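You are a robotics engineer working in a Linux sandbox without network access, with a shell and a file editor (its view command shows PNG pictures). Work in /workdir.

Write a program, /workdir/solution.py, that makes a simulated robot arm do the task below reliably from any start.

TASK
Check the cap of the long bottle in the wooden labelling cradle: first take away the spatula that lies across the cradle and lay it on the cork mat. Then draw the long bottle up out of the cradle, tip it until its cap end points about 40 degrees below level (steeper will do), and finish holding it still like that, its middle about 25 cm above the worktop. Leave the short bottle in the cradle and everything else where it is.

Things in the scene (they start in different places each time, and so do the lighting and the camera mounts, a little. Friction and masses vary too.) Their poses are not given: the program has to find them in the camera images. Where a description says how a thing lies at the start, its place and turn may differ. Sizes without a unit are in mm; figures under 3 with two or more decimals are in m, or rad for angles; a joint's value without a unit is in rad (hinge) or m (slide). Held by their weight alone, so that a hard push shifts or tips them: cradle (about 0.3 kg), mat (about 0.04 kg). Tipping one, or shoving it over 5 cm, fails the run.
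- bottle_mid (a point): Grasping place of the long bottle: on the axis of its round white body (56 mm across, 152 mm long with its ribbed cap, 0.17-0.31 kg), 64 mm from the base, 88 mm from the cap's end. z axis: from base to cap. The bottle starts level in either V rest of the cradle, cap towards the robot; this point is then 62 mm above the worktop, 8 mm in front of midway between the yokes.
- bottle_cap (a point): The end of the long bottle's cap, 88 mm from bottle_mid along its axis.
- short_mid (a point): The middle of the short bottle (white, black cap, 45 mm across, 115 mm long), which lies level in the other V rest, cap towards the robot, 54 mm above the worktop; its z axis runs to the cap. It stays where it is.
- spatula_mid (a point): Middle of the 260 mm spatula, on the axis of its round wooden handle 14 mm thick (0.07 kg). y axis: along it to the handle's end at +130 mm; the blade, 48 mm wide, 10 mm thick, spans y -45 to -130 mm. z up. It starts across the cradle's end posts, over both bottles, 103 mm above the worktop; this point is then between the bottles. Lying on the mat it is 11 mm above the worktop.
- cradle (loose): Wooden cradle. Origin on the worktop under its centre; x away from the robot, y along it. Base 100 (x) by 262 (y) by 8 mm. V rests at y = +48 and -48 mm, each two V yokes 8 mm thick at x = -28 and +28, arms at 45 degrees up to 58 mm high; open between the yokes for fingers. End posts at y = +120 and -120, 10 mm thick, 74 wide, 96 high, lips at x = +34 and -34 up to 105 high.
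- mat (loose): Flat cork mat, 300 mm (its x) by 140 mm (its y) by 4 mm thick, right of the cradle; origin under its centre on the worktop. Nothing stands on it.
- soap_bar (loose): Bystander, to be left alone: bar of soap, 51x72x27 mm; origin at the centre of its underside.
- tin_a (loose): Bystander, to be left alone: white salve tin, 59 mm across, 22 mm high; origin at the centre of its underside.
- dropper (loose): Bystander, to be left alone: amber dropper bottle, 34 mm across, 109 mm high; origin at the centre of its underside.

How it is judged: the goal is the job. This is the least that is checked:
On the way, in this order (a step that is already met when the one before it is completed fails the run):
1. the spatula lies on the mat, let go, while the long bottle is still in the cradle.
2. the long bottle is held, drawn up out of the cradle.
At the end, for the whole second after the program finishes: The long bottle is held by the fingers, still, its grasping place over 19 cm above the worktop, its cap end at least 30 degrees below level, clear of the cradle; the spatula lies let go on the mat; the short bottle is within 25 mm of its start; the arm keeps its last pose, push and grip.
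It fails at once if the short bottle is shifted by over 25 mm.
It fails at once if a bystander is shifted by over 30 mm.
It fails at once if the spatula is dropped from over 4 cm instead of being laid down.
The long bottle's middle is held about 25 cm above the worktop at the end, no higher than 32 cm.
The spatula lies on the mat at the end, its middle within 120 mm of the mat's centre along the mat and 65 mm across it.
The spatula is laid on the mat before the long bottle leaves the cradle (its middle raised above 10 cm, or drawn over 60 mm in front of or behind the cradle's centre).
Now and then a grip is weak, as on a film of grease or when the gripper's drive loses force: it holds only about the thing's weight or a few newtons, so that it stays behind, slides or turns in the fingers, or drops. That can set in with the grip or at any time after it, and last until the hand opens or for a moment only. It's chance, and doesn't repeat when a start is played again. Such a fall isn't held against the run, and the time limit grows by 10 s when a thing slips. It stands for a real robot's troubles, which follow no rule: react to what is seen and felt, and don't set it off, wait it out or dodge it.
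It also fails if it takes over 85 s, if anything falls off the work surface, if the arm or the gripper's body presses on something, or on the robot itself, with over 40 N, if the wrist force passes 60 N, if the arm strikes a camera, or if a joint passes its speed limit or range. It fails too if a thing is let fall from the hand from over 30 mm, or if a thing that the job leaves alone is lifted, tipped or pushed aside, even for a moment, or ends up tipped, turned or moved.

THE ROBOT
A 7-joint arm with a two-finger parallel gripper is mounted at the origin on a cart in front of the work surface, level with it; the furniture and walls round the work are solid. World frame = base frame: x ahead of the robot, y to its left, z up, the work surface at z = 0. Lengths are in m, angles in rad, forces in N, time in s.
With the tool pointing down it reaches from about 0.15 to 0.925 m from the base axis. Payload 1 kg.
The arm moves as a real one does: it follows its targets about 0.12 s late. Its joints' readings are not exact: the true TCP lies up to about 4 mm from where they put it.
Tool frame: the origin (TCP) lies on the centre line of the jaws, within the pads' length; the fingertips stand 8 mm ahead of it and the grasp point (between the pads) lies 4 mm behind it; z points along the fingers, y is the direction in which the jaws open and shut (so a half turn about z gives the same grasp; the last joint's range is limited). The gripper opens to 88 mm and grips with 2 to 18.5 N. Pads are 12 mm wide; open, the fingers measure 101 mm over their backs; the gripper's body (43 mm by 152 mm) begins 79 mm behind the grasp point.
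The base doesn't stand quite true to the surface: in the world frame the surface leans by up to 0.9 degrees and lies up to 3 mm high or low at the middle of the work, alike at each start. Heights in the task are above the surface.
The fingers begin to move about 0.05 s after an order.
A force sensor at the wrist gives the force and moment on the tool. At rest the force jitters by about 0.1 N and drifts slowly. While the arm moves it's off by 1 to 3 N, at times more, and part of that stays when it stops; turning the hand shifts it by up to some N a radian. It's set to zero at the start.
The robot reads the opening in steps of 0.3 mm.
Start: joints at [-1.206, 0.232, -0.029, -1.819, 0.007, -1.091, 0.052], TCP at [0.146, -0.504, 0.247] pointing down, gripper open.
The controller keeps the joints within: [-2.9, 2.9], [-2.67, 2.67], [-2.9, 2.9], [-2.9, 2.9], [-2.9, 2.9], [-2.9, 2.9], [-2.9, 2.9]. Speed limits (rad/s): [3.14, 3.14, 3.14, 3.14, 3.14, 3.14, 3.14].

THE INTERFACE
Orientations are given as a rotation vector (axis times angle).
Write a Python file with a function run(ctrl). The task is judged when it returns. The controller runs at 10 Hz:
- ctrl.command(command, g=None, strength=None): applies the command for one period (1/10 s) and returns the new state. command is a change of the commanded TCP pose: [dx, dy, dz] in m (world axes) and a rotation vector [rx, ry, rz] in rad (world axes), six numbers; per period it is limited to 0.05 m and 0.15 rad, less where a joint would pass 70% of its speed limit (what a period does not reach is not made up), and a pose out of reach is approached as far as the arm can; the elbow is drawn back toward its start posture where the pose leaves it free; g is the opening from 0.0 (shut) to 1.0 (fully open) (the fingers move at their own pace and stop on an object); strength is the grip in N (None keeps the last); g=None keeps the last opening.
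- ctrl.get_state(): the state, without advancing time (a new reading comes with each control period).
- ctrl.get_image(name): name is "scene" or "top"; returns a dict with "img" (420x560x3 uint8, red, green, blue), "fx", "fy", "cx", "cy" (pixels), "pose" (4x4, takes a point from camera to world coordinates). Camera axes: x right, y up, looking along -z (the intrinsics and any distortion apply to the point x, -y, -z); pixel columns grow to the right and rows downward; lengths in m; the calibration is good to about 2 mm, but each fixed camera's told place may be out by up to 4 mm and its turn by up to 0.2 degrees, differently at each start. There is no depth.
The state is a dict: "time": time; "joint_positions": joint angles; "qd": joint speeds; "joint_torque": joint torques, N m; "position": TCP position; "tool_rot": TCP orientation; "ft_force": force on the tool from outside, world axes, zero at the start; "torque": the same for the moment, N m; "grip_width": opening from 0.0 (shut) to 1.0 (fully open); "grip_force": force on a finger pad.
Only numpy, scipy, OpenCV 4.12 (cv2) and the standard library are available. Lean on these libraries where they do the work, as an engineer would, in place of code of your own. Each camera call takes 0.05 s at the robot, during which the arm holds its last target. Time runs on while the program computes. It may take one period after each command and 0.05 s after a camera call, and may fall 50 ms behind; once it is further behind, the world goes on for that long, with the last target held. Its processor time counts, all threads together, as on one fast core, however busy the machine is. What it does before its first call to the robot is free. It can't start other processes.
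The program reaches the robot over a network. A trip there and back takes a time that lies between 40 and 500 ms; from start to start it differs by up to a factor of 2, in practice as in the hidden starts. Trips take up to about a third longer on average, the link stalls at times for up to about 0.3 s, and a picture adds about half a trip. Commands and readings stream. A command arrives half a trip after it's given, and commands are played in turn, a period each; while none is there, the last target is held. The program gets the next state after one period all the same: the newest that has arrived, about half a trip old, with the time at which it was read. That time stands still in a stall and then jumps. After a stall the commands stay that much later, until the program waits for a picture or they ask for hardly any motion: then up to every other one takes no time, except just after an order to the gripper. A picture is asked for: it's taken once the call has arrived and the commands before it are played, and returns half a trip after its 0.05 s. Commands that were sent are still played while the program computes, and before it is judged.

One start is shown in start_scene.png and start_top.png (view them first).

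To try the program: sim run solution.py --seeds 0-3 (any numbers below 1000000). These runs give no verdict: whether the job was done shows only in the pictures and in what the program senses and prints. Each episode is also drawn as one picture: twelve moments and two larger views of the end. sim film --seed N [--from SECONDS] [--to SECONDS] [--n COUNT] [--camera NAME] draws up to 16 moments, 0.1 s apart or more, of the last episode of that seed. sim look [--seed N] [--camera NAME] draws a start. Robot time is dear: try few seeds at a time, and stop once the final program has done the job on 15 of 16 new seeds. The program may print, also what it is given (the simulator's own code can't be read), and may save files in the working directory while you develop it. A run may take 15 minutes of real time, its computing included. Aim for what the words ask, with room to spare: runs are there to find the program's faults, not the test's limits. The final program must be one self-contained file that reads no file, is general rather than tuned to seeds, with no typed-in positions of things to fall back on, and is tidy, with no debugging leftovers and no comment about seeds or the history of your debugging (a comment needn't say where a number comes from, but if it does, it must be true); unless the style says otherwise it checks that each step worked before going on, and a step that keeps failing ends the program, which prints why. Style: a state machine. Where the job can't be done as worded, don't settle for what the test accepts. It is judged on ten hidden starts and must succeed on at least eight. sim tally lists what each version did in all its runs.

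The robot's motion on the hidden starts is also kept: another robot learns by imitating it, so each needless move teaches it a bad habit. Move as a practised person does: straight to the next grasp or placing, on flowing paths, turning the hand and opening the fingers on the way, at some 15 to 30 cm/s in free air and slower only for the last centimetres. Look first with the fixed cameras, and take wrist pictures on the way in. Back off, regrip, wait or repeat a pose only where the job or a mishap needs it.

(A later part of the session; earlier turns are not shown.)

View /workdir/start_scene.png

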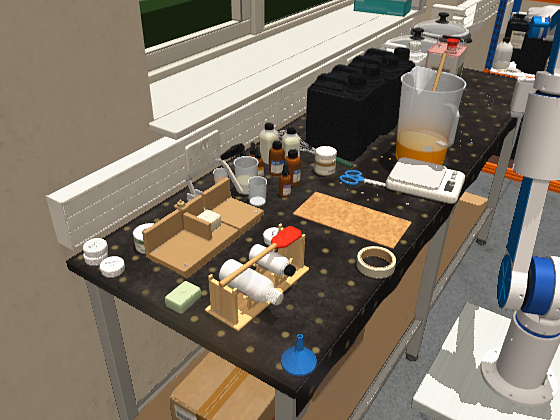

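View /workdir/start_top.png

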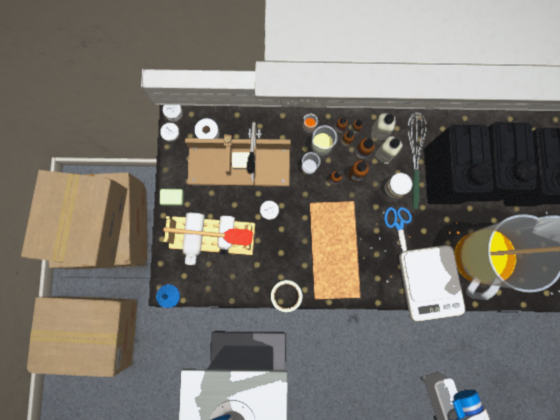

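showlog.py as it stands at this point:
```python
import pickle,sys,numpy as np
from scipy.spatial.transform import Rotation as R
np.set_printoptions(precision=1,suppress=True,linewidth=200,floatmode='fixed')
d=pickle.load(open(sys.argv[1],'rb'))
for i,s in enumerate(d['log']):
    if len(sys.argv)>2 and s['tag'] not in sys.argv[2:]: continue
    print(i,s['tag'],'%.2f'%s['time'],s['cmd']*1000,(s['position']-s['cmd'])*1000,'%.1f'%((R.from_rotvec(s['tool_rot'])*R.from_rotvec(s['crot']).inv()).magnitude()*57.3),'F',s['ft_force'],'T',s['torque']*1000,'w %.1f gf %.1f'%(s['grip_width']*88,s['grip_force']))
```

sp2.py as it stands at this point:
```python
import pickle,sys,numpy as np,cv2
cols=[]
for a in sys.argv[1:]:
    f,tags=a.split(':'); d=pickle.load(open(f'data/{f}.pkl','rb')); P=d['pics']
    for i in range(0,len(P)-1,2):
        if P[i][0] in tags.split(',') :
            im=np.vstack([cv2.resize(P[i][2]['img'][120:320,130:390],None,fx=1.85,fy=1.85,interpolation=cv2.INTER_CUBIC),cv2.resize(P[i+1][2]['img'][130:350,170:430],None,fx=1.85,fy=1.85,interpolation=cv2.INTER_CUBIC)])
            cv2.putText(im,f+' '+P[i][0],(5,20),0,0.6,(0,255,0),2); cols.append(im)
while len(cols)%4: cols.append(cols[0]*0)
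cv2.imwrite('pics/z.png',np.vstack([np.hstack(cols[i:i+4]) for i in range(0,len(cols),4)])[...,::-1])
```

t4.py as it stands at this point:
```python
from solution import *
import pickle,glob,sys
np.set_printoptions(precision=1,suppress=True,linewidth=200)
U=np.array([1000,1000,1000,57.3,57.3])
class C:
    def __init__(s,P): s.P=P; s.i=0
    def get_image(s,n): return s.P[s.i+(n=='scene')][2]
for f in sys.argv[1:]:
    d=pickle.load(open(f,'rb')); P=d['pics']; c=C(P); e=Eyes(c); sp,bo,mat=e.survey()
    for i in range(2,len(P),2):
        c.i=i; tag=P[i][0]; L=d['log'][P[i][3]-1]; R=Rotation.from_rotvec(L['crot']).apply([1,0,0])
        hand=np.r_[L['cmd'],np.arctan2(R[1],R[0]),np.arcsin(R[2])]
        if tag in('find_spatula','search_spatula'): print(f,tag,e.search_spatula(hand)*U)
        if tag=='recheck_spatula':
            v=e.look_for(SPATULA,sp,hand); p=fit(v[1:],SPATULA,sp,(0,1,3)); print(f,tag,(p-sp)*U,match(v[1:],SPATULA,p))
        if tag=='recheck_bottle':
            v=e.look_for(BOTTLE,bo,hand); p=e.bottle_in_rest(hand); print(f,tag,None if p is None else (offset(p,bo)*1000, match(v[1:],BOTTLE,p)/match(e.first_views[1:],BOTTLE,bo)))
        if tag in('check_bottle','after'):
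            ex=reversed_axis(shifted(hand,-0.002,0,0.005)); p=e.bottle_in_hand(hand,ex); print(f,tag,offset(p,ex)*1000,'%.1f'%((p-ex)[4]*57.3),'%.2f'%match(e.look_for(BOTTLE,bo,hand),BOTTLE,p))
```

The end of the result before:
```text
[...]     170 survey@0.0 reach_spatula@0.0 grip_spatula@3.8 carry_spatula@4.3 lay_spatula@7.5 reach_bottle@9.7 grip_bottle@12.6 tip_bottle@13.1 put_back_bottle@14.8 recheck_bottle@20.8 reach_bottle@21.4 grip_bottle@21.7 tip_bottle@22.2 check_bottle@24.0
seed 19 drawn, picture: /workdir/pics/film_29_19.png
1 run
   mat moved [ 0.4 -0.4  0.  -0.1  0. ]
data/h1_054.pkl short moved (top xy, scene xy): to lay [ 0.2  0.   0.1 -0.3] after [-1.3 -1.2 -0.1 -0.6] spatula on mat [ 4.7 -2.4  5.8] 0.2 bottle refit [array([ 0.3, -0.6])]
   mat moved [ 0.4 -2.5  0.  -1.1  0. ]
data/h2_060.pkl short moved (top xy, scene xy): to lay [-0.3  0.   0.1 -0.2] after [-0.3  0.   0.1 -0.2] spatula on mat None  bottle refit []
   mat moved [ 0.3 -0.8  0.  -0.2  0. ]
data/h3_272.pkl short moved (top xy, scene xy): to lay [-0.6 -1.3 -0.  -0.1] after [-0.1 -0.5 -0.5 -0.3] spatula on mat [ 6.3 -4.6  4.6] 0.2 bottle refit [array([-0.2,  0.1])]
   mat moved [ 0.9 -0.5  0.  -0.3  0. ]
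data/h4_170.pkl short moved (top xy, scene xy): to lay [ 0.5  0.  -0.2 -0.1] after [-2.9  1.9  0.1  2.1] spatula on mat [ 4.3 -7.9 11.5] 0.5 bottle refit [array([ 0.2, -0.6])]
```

```bash
cd /workdir; python3 showlog.py data/h2_060.pkl reach_spatula grip_spatula carry_spatula put_back_spatula| cut -c1-150 | tail -62; python3 sp2.py h2_060:survey,recheck_spatula,search_spatula,after h3_272:search_bottle,check_bottle; python3 t4.py data/h3*.pkl
```

View /workdir/pics/z.png

```text
100 reach_spatula 12.71 [ 545.2 -229.6  147.5] [-61.3   7.9  -1.9] 5.7 F [ 0.5 -0.7  1.1] T [-17.6 -84.9 -16.5] w 44.9 gf 0.0
101 reach_spatula 12.82 [ 551.3 -231.6  129.9] [-40.6   1.9   4.7] 4.2 F [0.3 0.4 0.8] T [ -25.2 -106.7    5.2] w 44.9 gf 0.0
102 reach_spatula 12.93 [ 554.0 -232.5  113.7] [-25.0  -3.0   7.5] 3.0 F [-0.4 -0.1  1.0] T [ -38.3 -100.9  -23.8] w 44.9 gf 0.0
103 reach_spatula 13.01 [ 554.8 -232.8   99.5] [-14.4  -6.5   8.1] 2.0 F [ 0.6 -0.0  0.7] T [ -28.0 -114.5   -6.8] w 44.9 gf 0.0
104 reach_spatula 13.12 [ 554.8 -232.8   87.6] [-4.7 -9.7 -0.2] 0.9 F [0.5 0.1 1.6] T [ -20.8 -136.4  -14.2] w 44.9 gf 0.0
105 reach_spatula 13.22 [ 554.8 -232.8   78.0] [ -0.5 -11.1  -7.5] 0.4 F [ 0.4 -0.2  0.7] T [ -33.4 -122.6   -1.3] w 44.9 gf 0.0
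106 reach_spatula 13.33 [ 554.8 -232.8   70.8] [  1.6 -11.5 -16.1] 0.2 F [-0.3  0.0 -0.1] T [ -32.6 -105.4   -1.9] w 44.9 gf 0.0
107 reach_spatula 13.41 [ 554.8 -232.8   65.9] [  2.8 -12.0 -20.2] 0.2 F [-1.0 -0.3 -0.2] T [ -39.8 -123.2  -14.2] w 44.9 gf 0.0
108 reach_spatula 13.53 [ 554.8 -232.8   63.2] [  2.7 -12.2 -30.0] 0.2 F [-0.1 -0.2  0.9] T [ -35.8 -112.5  -16.5] w 44.9 gf 0.0
109 grip_spatula 13.62 [ 554.8 -232.8   63.2] [  2.3 -12.1 -37.8] 0.1 F [-0.4 -0.8 -0.0] T [ -32.2 -100.9   -0.4] w 44.9 gf 0.0
110 grip_spatula 13.72 [ 554.8 -232.8   63.2] [  2.2 -12.0 -44.1] 0.1 F [-0.4 -0.3  0.3] T [-24.8 -97.1 -17.4] w 44.9 gf 0.0
111 grip_spatula 13.82 [ 554.8 -232.8   63.2] [  2.1 -11.9 -48.3] 0.1 F [-0.6 -0.1 -0.0] T [ -37.3 -110.3   -7.8] w 44.2 gf 0.0
112 grip_spatula 13.93 [ 554.8 -232.8   63.2] [  2.1 -11.9 -49.6] 0.1 F [-0.2 -0.3  0.2] T [ -29.5 -102.2  -15.7] w 30.6 gf 0.0
113 grip_spatula 14.02 [ 554.8 -232.8   63.2] [  2.2 -12.0 -49.7] 0.1 F [-0.6 -0.2  0.2] T [ -53.4 -112.3  -23.7] w 14.0 gf 0.0
114 grip_spatula 14.12 [ 554.8 -232.8   63.2] [  2.2 -11.9 -49.7] 0.1 F [-0.3 -0.2  0.7] T [ -5.4 -65.6 -16.2] w 10.6 gf 18.1
115 grip_spatula 14.23 [ 554.8 -232.8   63.2] [  2.3 -11.9 -49.7] 0.1 F [-0.5 -0.3  0.7] T [-20.1 -58.7   9.3] w 10.6 gf 18.1
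116 grip_spatula 14.33 [ 554.8 -232.8   63.2] [  2.2 -11.9 -49.7] 0.1 F [-0.3 -0.1  0.9] T [ 43.9 -75.6 -24.7] w 10.6 gf 18.2
117 grip_spatula 14.43 [ 554.8 -232.8   63.2] [  2.1 -12.1 -49.7] 0.1 F [-0.2  0.1  1.1] T [   4.3 -111.2  -22.6] w 11.3 gf 1.0
118 grip_spatula 14.53 [ 554.8 -232.8   63.2] [  1.8 -12.5 -50.1] 0.1 F [-0.2 -0.3  0.2] T [ -36.4 -103.8  -18.7] w 24.9 gf 0.0
119 grip_spatula 14.62 [ 554.8 -232.8   63.2] [  1.7 -12.4 -50.2] 0.1 F [-0.1 -0.2  0.2] T [ -32.2 -113.2  -13.8] w 40.9 gf 0.0
120 grip_spatula 14.72 [ 554.8 -232.8   63.2] [  1.8 -12.3 -50.2] 0.1 F [-0.6 -0.2  0.2] T [ -48.3 -115.1   -3.4] w 44.6 gf 0.0
121 grip_spatula 14.79 [ 554.8 -232.8   63.2] [  1.8 -12.2 -50.2] 0.1 F [-0.3 -0.0  0.0] T [-33.9 -96.1 -13.9] w 44.9 gf 0.0
122 grip_spatula 14.93 [ 554.8 -232.8   63.2] [  1.8 -12.1 -50.1] 0.1 F [-0.3 -0.1  0.3] T [ -38.4 -110.1   -9.6] w 44.2 gf 0.0
123 grip_spatula 15.03 [ 554.8 -232.8   63.2] [  1.8 -12.0 -50.1] 0.1 F [-0.3 -0.1  0.2] T [ -30.8 -113.5  -11.7] w 30.6 gf 0.0
124 grip_spatula 15.12 [ 554.8 -232.8   63.2] [  1.8 -12.0 -50.1] 0.1 F [-0.2 -0.2  0.2] T [-52.7 -94.1  -7.8] w 12.6 gf 3.0
125 grip_spatula 15.22 [ 554.8 -232.8   63.2] [  1.9 -12.0 -50.1] 0.1 F [-0.3  0.1  1.1] T [ -1.2 -16.2   2.9] w 11.0 gf 18.3
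126 grip_spatula 15.32 [ 554.8 -232.8   63.2] [  1.5 -11.9 -49.2] 0.0 F [-1.5  1.4 12.5] T [455.9 685.1 -40.3] w 10.0 gf 11.7
127 grip_spatula 15.43 [ 554.8 -232.8   63.2] [  2.2 -12.1 -49.2] 0.1 F [-0.3  0.1  3.5] T [ 63.1  95.5 -16.1] w 11.3 gf 4.1
128 grip_spatula 15.53 [ 554.8 -232.8   63.2] [  2.3 -12.1 -49.2] 0.1 F [-0.6  0.1  3.6] T [ 67.8 156.7 -13.3] w 11.3 gf 4.1
129 grip_spatula 15.63 [ 554.8 -232.8   63.2] [  2.6 -12.3 -49.6] 0.2 F [-0.1 -0.0  0.1] T [ -43.5 -120.4   -4.9] w 14.3 gf 0.0
130 grip_spatula 15.72 [ 554.8 -232.8   63.2] [  2.0 -12.1 -50.2] 0.1 F [-0.3 -0.3  0.2] T [-30.5 -91.3   2.2] w 28.6 gf 0.0
131 grip_spatula 15.82 [ 554.8 -232.8   63.2] [  1.9 -12.1 -50.3] 0.1 F [-0.1 -0.2  0.2] T [ -25.9 -108.6  -13.5] w 42.6 gf 0.0
132 grip_spatula 15.93 [ 554.8 -232.8   63.2] [  1.8 -12.1 -50.3] 0.1 F [-0.3 -0.0  0.0] T [ -49.9 -106.9  -15.7] w 44.6 gf 0.0
133 grip_spatula 16.02 [ 554.8 -232.8   63.2] [  1.8 -12.2 -50.3] 0.1 F [-0.4 -0.2  0.2] T [ -34.6 -107.8  -22.6] w 44.9 gf 0.0
134 grip_spatula 16.13 [ 554.8 -232.8   63.2] [  1.8 -12.0 -50.3] 0.1 F [-0.3 -0.1  0.3] T [ -35.5 -104.7  -18.6] w 44.9 gf 0.0
135 grip_spatula 16.23 [ 554.8 -232.8   63.2] [  1.8 -11.9 -50.3] 0.1 F [-0.5 -0.2  0.2] T [-23.7 -97.2  -7.8] w 41.9 gf 0.0
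136 grip_spatula 16.32 [ 554.8 -232.8   63.2] [  1.7 -11.9 -50.3] 0.1 F [-0.3 -0.2  0.3] T [ -38.4 -109.8  -12.7] w 27.6 gf 0.0
137 grip_spatula 16.43 [ 554.8 -232.8   63.2] [  1.7 -11.9 -50.2] 0.1 F [-0.4  0.1  0.8] T [ -4.0 -73.7  -3.6] w 11.3 gf 18.3
138 carry_spatula 16.52 [ 554.8 -232.8   67.2] [  1.7 -11.9 -54.2] 0.1 F [-0.2 -0.2  1.1] T [-33.6 -61.1  -4.5] w 11.0 gf 18.3
139 carry_spatula 16.63 [ 554.8 -232.8   69.6] [  1.7 -11.9 -56.6] 0.1 F [-0.1 -0.4  1.1] T [-32.0 -67.0  -0.0] w 11.0 gf 18.3
140 carry_spatula 16.73 [ 554.8 -232.8   70.6] [  1.7 -11.9 -57.6] 0.1 F [-0.0 -0.2  1.1] T [ -28.9 -102.1    1.6] w 11.0 gf 18.3
141 put_back_spatula 16.82 [ 554.8 -232.8   70.6] [  1.5 -11.8 -57.5] 0.0 F [-0.3 -0.1  0.3] T [ -39.8 -129.9   -2.0] w 11.0 gf 18.2
142 put_back_spatula 16.93 [ 554.8 -232.8   70.6] [  0.9 -11.6 -56.1] 0.1 F [-0.0  0.2 -0.2] T [ -33.2 -134.1   -5.7] w 11.0 gf 18.2
143 put_back_spatula 17.03 [ 554.8 -232.8   70.6] [  1.3 -11.8 -52.8] 0.0 F [-0.3  0.1 -0.1] T [ -33.5 -105.3   -0.1] w 11.0 gf 18.1
144 put_back_spatula 17.13 [ 554.8 -232.8   70.6] [  1.7 -12.0 -50.8] 0.1 F [-0.2 -0.1  0.1] T [ -46.3 -113.4  -13.9] w 14.0 gf 0.0
145 put_back_spatula 17.22 [ 554.8 -232.8   70.6] [  1.9 -12.2 -50.1] 0.1 F [-0.4  0.0 -0.0] T [-47.5 -99.1 -14.8] w 26.9 gf 0.0
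146 put_back_spatula 17.32 [ 554.8 -232.8   70.6] [  1.9 -12.1 -50.0] 0.1 F [-0.5 -0.1  0.2] T [ -35.7 -101.9  -10.5] w 42.2 gf 0.0
147 reach_spatula 17.43 [ 554.8 -232.8   68.0] [  1.9 -12.1 -47.4] 0.1 F [-0.2 -0.1 -0.1] T [ -44.5 -107.7  -13.6] w 44.6 gf 0.0
148 reach_spatula 17.52 [ 554.8 -232.8   65.0] [  1.9 -12.1 -44.4] 0.1 F [-0.3 -0.2  0.2] T [ -30.0 -112.0  -14.8] w 44.9 gf 0.0
149 reach_spatula 17.62 [ 554.8 -232.8   63.2] [  1.9 -12.1 -42.6] 0.1 F [-0.3 -0.2  0.0] T [ -34.9 -115.4  -12.7] w 44.9 gf 0.0
150 grip_spatula 17.72 [ 554.8 -232.8   63.2] [  1.9 -12.1 -42.6] 0.1 F [-0.4  0.1  0.1] T [ -27.5 -109.2   -9.7] w 44.9 gf 0.0
151 grip_spatula 17.82 [ 554.8 -232.8   63.2] [  2.4 -12.2 -43.0] 0.2 F [-0.1 -0.3  0.4] T [ -30.8 -109.7   -7.5] w 44.9 gf 0.0
152 grip_spatula 17.93 [ 554.8 -232.8   63.2] [  2.8 -12.3 -45.6] 0.3 F [-0.6  0.1  0.1] T [-36.7 -94.0 -11.1] w 44.9 gf 0.0
153 grip_spatula 18.01 [ 554.8 -232.8   63.2] [  2.9 -12.3 -47.8] 0.2 F [ 0.0 -0.1  0.2] T [ -37.6 -107.6  -17.8] w 44.2 gf 0.0
154 grip_spatula 18.13 [ 554.8 -232.8   63.2] [  2.8 -12.3 -49.2] 0.2 F [-0.1 -0.2  0.4] T [ -45.4 -102.5  -16.8] w 26.3 gf 0.0
155 grip_spatula 18.23 [ 554.8 -232.8   63.2] [  2.5 -12.2 -49.5] 0.2 F [-0.2 -0.1  1.0] T [ -5.6 -78.4 -18.8] w 11.0 gf 18.2
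156 grip_spatula 18.33 [ 554.8 -232.8   63.2] [  2.5 -12.2 -49.5] 0.2 F [-0.1  0.0  1.0] T [ -5.5 -72.2  -1.2] w 10.3 gf 18.0
157 grip_spatula 18.43 [ 554.8 -232.8   63.2] [  2.5 -12.2 -49.5] 0.2 F [ 0.2 -0.2  1.6] T [-28.5 -99.2  -3.3] w 10.3 gf 18.1
158 grip_spatula 18.52 [ 554.8 -232.8   63.2] [  2.5 -12.2 -49.5] 0.2 F [0.3 0.0 1.7] T [ -27.5 -106.5    0.6] w 10.3 gf 18.1
159 grip_spatula 18.62 [ 554.8 -232.8   63.2] [  2.3 -12.1 -49.6] 0.2 F [-0.3 -0.1  0.6] T [ -45.8 -100.8   -7.6] w 12.3 gf 0.0
160 grip_spatula 18.73 [ 554.8 -232.8   63.2] [  1.5 -11.9 -50.3] 0.0 F [-0.6 -0.1  0.4] T [-48.0 -94.4 -21.5] w 28.9 gf 0.0
161 grip_spatula 18.82 [ 554.8 -232.8   63.2] [  1.5 -11.9 -50.4] 0.0 F [-0.1  0.1  0.4] T [ -52.2 -105.0   -4.7] w 41.9 gf 0.0
data/h3_272.pkl recheck_bottle None
data/h3_272.pkl check_bottle [-4.4 -3.8  7.5] 10.3 0.55
data/h3_272.pkl check_bottle [-4.  -3.5  7. ] 10.2 0.55
data/h3_272.pkl check_bottle [-5.7 -3.6  8. ] 9.4 0.56
data/h3_272.pkl check_bottle [-4.6 -2.8  7.6] 9.7 0.56
data/h3_272.pkl after [-5.3 -3.   7.4] 9.4 0.56
```

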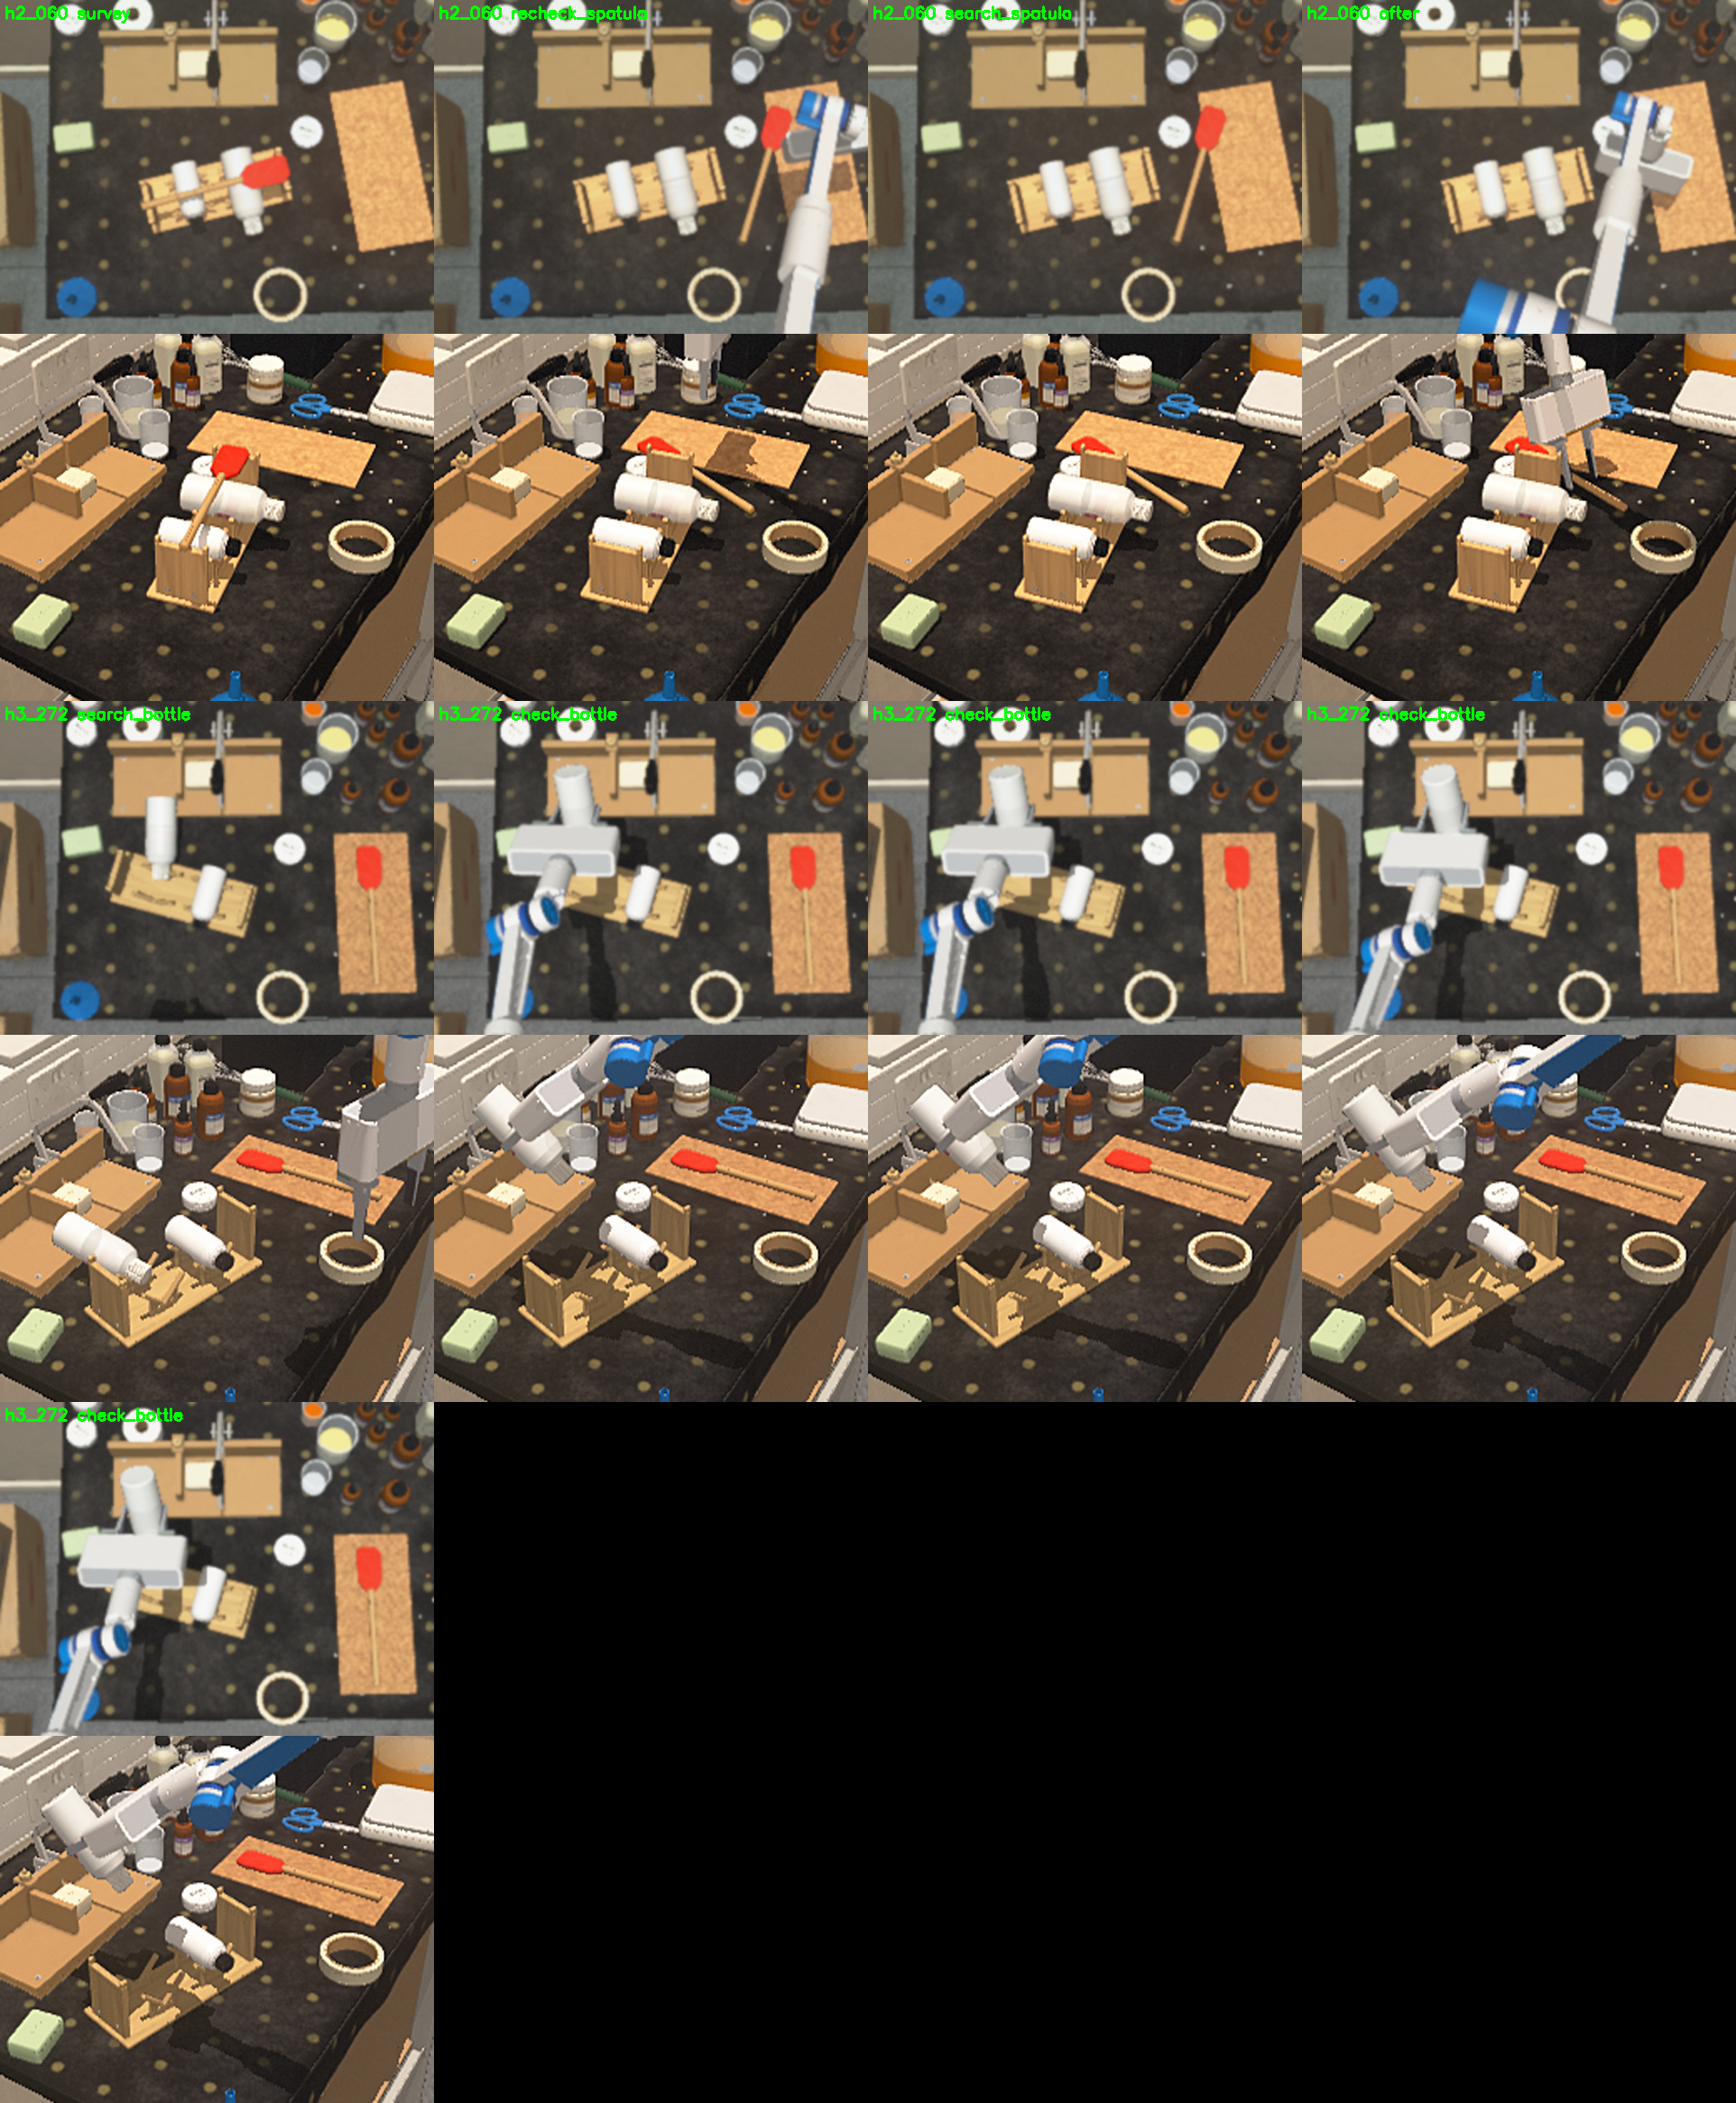

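```bash
cd /workdir; cat > t5.py <<'E'
import pickle,numpy as np,sys,glob
np.set_printoptions(precision=2,suppress=True,linewidth=200)
d=pickle.load(open('data/h2_060.pkl','rb'))
for i,s in list(enumerate(d['log']))[56:104:1]:
    print(i,s['tag'],s['cmd'],((s['position']-s['cmd'])*1000).round(),s['joint_positions'],'%.2f'%abs(s['qd']).max())
for f in sorted(glob.glob('data/[a-z]*_*.pkl')):
    d=pickle.load(open(f,'rb')); s=d['log'][-1]; Q=np.array([l['joint_positions'] for l in d['log']])
    print(f,((s['position']-s['cmd'])*1000).round(1),Q.min(0),Q.max(0))
E
python3 t5.py
```

```text
56 carry_spatula [ 0.62 -0.34  0.13] [-15.  77.  55.] [-0.54  0.49  0.24 -1.6  -0.13 -1.06  0.  ] 0.96
57 carry_spatula [ 0.62 -0.34  0.11] [-11.  60.  77.] [-0.57  0.51  0.25 -1.57 -0.14 -1.07 -0.12] 1.19
58 carry_spatula [ 0.62 -0.35  0.09] [-7. 43. 94.] [-0.59  0.53  0.26 -1.55 -0.15 -1.08 -0.22] 1.16
59 carry_spatula [ 0.62 -0.35  0.07] [-4. 23. 99.] [-0.62  0.56  0.27 -1.53 -0.17 -1.07 -0.33] 0.90
60 carry_spatula [ 0.61 -0.32  0.17] [  2. -14. -20.] [-0.64  0.59  0.27 -1.52 -0.18 -1.05 -0.41] 0.53
61 recheck_spatula [ 0.61 -0.32  0.17] [  5. -20. -41.] [-0.64  0.62  0.27 -1.52 -0.18 -1.02 -0.45] 0.33
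62 search_spatula [ 0.61 -0.32  0.17] [  2. -12. -54.] [-0.61  0.62  0.24 -1.53 -0.16 -1.   -0.48] 0.00
63 search_spatula [ 0.61 -0.32  0.18] [  9. -15. -59.] [-0.61  0.62  0.24 -1.53 -0.16 -1.   -0.48] 0.00
64 search_spatula [ 0.6  -0.31  0.18] [ 19. -21. -63.] [-0.61  0.62  0.24 -1.53 -0.16 -1.   -0.48] 0.02
65 search_spatula [ 0.58 -0.31  0.19] [ 33. -29. -67.] [-0.61  0.62  0.23 -1.53 -0.16 -1.   -0.48] 0.07
66 search_spatula [ 0.56 -0.3   0.19] [ 50. -38. -67.] [-0.6   0.61  0.22 -1.54 -0.15 -1.   -0.49] 0.16
67 search_spatula [ 0.54 -0.28  0.19] [ 64. -45. -66.] [-0.6   0.59  0.22 -1.56 -0.14 -1.   -0.49] 0.32
68 search_spatula [ 0.52 -0.27  0.2 ] [ 76. -51. -66.] [-0.6   0.57  0.21 -1.6  -0.13 -0.99 -0.5 ] 0.42
69 search_spatula [ 0.49 -0.26  0.2 ] [ 82. -54. -66.] [-0.59  0.53  0.19 -1.65 -0.12 -0.97 -0.5 ] 0.53
70 search_spatula [ 0.47 -0.24  0.21] [ 86. -56. -66.] [-0.58  0.49  0.18 -1.71 -0.1  -0.96 -0.51] 0.61
71 search_spatula [ 0.44 -0.23  0.21] [ 86. -56. -66.] [-0.58  0.44  0.17 -1.77 -0.09 -0.94 -0.52] 0.63
72 search_spatula [ 0.42 -0.22  0.22] [ 84. -55. -66.] [-0.57  0.39  0.16 -1.84 -0.07 -0.92 -0.53] 0.61
73 search_spatula [ 0.39 -0.21  0.22] [ 86. -57. -66.] [-0.56  0.34  0.15 -1.89 -0.06 -0.91 -0.53] 0.59
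74 search_spatula [ 0.37 -0.19  0.23] [ 88. -57. -66.] [-0.56  0.3   0.14 -1.95 -0.05 -0.9  -0.54] 0.57
75 search_spatula [ 0.35 -0.18  0.23] [ 83. -55. -65.] [-0.55  0.25  0.12 -2.01 -0.04 -0.89 -0.55] 0.55
76 search_spatula [ 0.33 -0.17  0.23] [ 79. -53. -64.] [-0.54  0.2   0.11 -2.06 -0.03 -0.89 -0.56] 0.53
77 search_spatula [ 0.31 -0.16  0.24] [ 72. -49. -63.] [-0.53  0.14  0.1  -2.11 -0.02 -0.88 -0.56] 0.51
78 search_spatula [ 0.29 -0.15  0.24] [ 65. -45. -62.] [-0.51  0.09  0.09 -2.16 -0.01 -0.89 -0.57] 0.49
79 search_spatula [ 0.28 -0.15  0.24] [ 61. -43. -61.] [-0.51  0.05  0.08 -2.2  -0.   -0.89 -0.57] 0.46
80 search_spatula [ 0.27 -0.14  0.25] [ 49. -37. -58.] [-0.49  0.    0.06 -2.24  0.   -0.9  -0.57] 0.41
81 search_spatula [ 0.26 -0.14  0.25] [ 45. -35. -58.] [-0.48 -0.03  0.06 -2.26  0.   -0.91 -0.57] 0.38
82 search_spatula [ 0.25 -0.13  0.25] [ 35. -30. -56.] [-0.47 -0.07  0.05 -2.29  0.01 -0.92 -0.57] 0.33
83 search_spatula [ 0.25 -0.13  0.25] [ 26. -25. -54.] [-0.46 -0.1   0.04 -2.32  0.01 -0.93 -0.57] 0.28
84 search_spatula [ 0.25 -0.13  0.25] [ 20. -22. -53.] [-0.45 -0.13  0.03 -2.33  0.01 -0.94 -0.57] 0.23
85 reach_spatula [ 0.25 -0.13  0.25] [ -2. -11. -49.] [-0.42 -0.17  0.01 -2.36  0.   -0.96 -0.56] 0.00
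86 reach_spatula [ 0.26 -0.13  0.25] [ -9.  -9. -48.] [-0.42 -0.17  0.01 -2.36  0.   -0.96 -0.56] 0.00
87 reach_spatula [ 0.27 -0.14  0.25] [-20.  -5. -45.] [-0.42 -0.17  0.01 -2.36  0.   -0.96 -0.56] 0.04
88 reach_spatula [ 0.28 -0.14  0.24] [-33.  -0. -43.] [-0.42 -0.17  0.01 -2.36  0.   -0.96 -0.55] 0.11
89 reach_spatula [ 0.3  -0.15  0.24] [-45.   3. -40.] [-0.42 -0.15  0.01 -2.34 -0.   -0.95 -0.54] 0.24
90 reach_spatula [ 0.32 -0.16  0.23] [-57.   7. -37.] [-0.41 -0.12  0.01 -2.33 -0.01 -0.95 -0.51] 0.35
91 reach_spatula [ 0.35 -0.16  0.23] [-71.  11. -33.] [-0.41 -0.09  0.02 -2.31 -0.01 -0.95 -0.48] 0.40
92 reach_spatula [ 0.37 -0.17  0.22] [-78.  14. -32.] [-0.41 -0.04  0.03 -2.27 -0.02 -0.95 -0.44] 0.51
93 reach_spatula [ 0.4  -0.18  0.22] [-82.  15. -31.] [-0.41  0.03  0.03 -2.22 -0.04 -0.96 -0.39] 0.62
94 reach_spatula [ 0.42 -0.19  0.21] [-85.  16. -30.] [-0.4   0.09  0.04 -2.17 -0.04 -0.97 -0.34] 0.67
95 reach_spatula [ 0.45 -0.2   0.2 ] [-86.  16. -30.] [-0.4   0.15  0.04 -2.11 -0.05 -0.99 -0.29] 0.67
96 reach_spatula [ 0.47 -0.21  0.2 ] [-86.  16. -30.] [-0.4   0.22  0.05 -2.05 -0.06 -1.02 -0.24] 0.67
97 reach_spatula [ 0.5  -0.21  0.19] [-89.  17. -27.] [-0.39  0.27  0.05 -1.99 -0.06 -1.04 -0.21] 0.70
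98 reach_spatula [ 0.52 -0.22  0.18] [-78.  14. -23.] [-0.39  0.35  0.05 -1.9  -0.06 -1.09 -0.16] 0.75
99 reach_spatula [ 0.53 -0.23  0.16] [-71.  11. -14.] [-0.39  0.41  0.05 -1.83 -0.06 -1.13 -0.12] 0.77
100 reach_spatula [ 0.55 -0.23  0.15] [-61.   8.  -2.] [-0.39  0.46  0.05 -1.77 -0.06 -1.16 -0.09] 0.76
101 reach_spatula [ 0.55 -0.23  0.13] [-41.   2.   5.] [-0.39  0.53  0.05 -1.69 -0.05 -1.2  -0.05] 0.64
102 reach_spatula [ 0.55 -0.23  0.11] [-25.  -3.   7.] [-0.39  0.58  0.05 -1.63 -0.05 -1.22 -0.03] 0.51
103 reach_spatula [ 0.55 -0.23  0.1 ] [-14.  -7.   8.] [-0.39  0.62  0.06 -1.6  -0.05 -1.23 -0.01] 0.45
data/a_0.pkl [ 0.1 -0.4  1.2] [-1.21 -0.   -0.17 -2.22 -0.18 -1.09 -1.35] [-0.12  0.74  0.38 -1.56  0.99 -0.44  2.39]
data/f1_612.pkl [ 0.1 -0.6  1.5] [-1.21 -0.26 -0.15 -2.36 -1.13 -1.11 -0.69] [ 0.39  0.74  0.3  -1.56  0.01 -0.11  1.66]
data/f2_402.pkl [ 0.1 -0.4  1.5] [-1.21 -0.26 -0.21 -2.29 -0.12 -1.11 -2.25] [ 0.09  0.71  0.34 -1.64  0.7  -0.23  1.61]
data/f3_496.pkl [ 0.1 -0.5  1.5] [-1.21 -0.   -0.14 -2.32 -0.64 -1.09 -0.6 ] [ 0.21  0.72  0.3  -1.61  0.01 -0.08  1.79]
data/f4_076.pkl [ 0.1 -0.5  0.8] [-1.21 -0.26 -0.25 -2.29 -0.25 -1.11 -0.4 ] [ 0.36  0.69  0.29 -1.68  0.02 -0.1   1.8 ]
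data/g1_193.pkl [-0.3 -0.5  0.4] [-1.21 -0.25 -0.4  -2.29 -0.92 -1.11 -0.44] [ 0.48  0.75  0.29 -1.54  0.02 -0.14  1.92]
data/g2_522.pkl [-0.4 -0.7  0.2] [-1.21  0.09 -0.61 -2.06 -0.76 -1.09 -0.49] [ 0.83  0.71  0.26 -1.62  0.01 -0.24  1.96]
data/g3_798.pkl [-0.2 -0.5  0.5] [-1.21  0.03 -0.03 -2.17 -0.16 -1.09 -1.77] [ 0.06  0.71  0.33 -1.63  1.23 -0.55  1.25]
data/g4_069.pkl [ 0.1 -0.5  0.4] [-1.21 -0.01 -0.29 -2.35 -1.2  -1.09 -0.5 ] [ 0.47  0.68  0.3  -1.7   0.03 -0.29  2.03]
data/h1_054.pkl [-0.4 -0.4  0.2] [-1.21  0.02 -0.03 -2.19 -0.16 -1.09 -1.06] [-0.05  0.77  0.27 -1.51  0.82 -0.32  1.51]
data/h2_060.pkl [  1.5 -11.9 -50.4] [-1.21 -0.17 -0.03 -2.36 -0.18 -1.23 -0.57] [-0.15  0.78  0.27 -1.52  0.01 -0.81  1.37]
data/h3_272.pkl [-0.  -0.6  0.6] [-1.21 -0.25 -0.67 -2.28 -0.27 -1.11 -0.47] [ 0.78  0.68  0.26 -1.64  0.01  0.12  2.  ]
data/h4_170.pkl [ 0.1 -0.6  0.7] [-1.21 -0.03 -0.17 -2.36 -0.94 -1.09 -0.64] [ 0.25  0.74  0.29 -1.56  0.02 -0.14  1.87]
```

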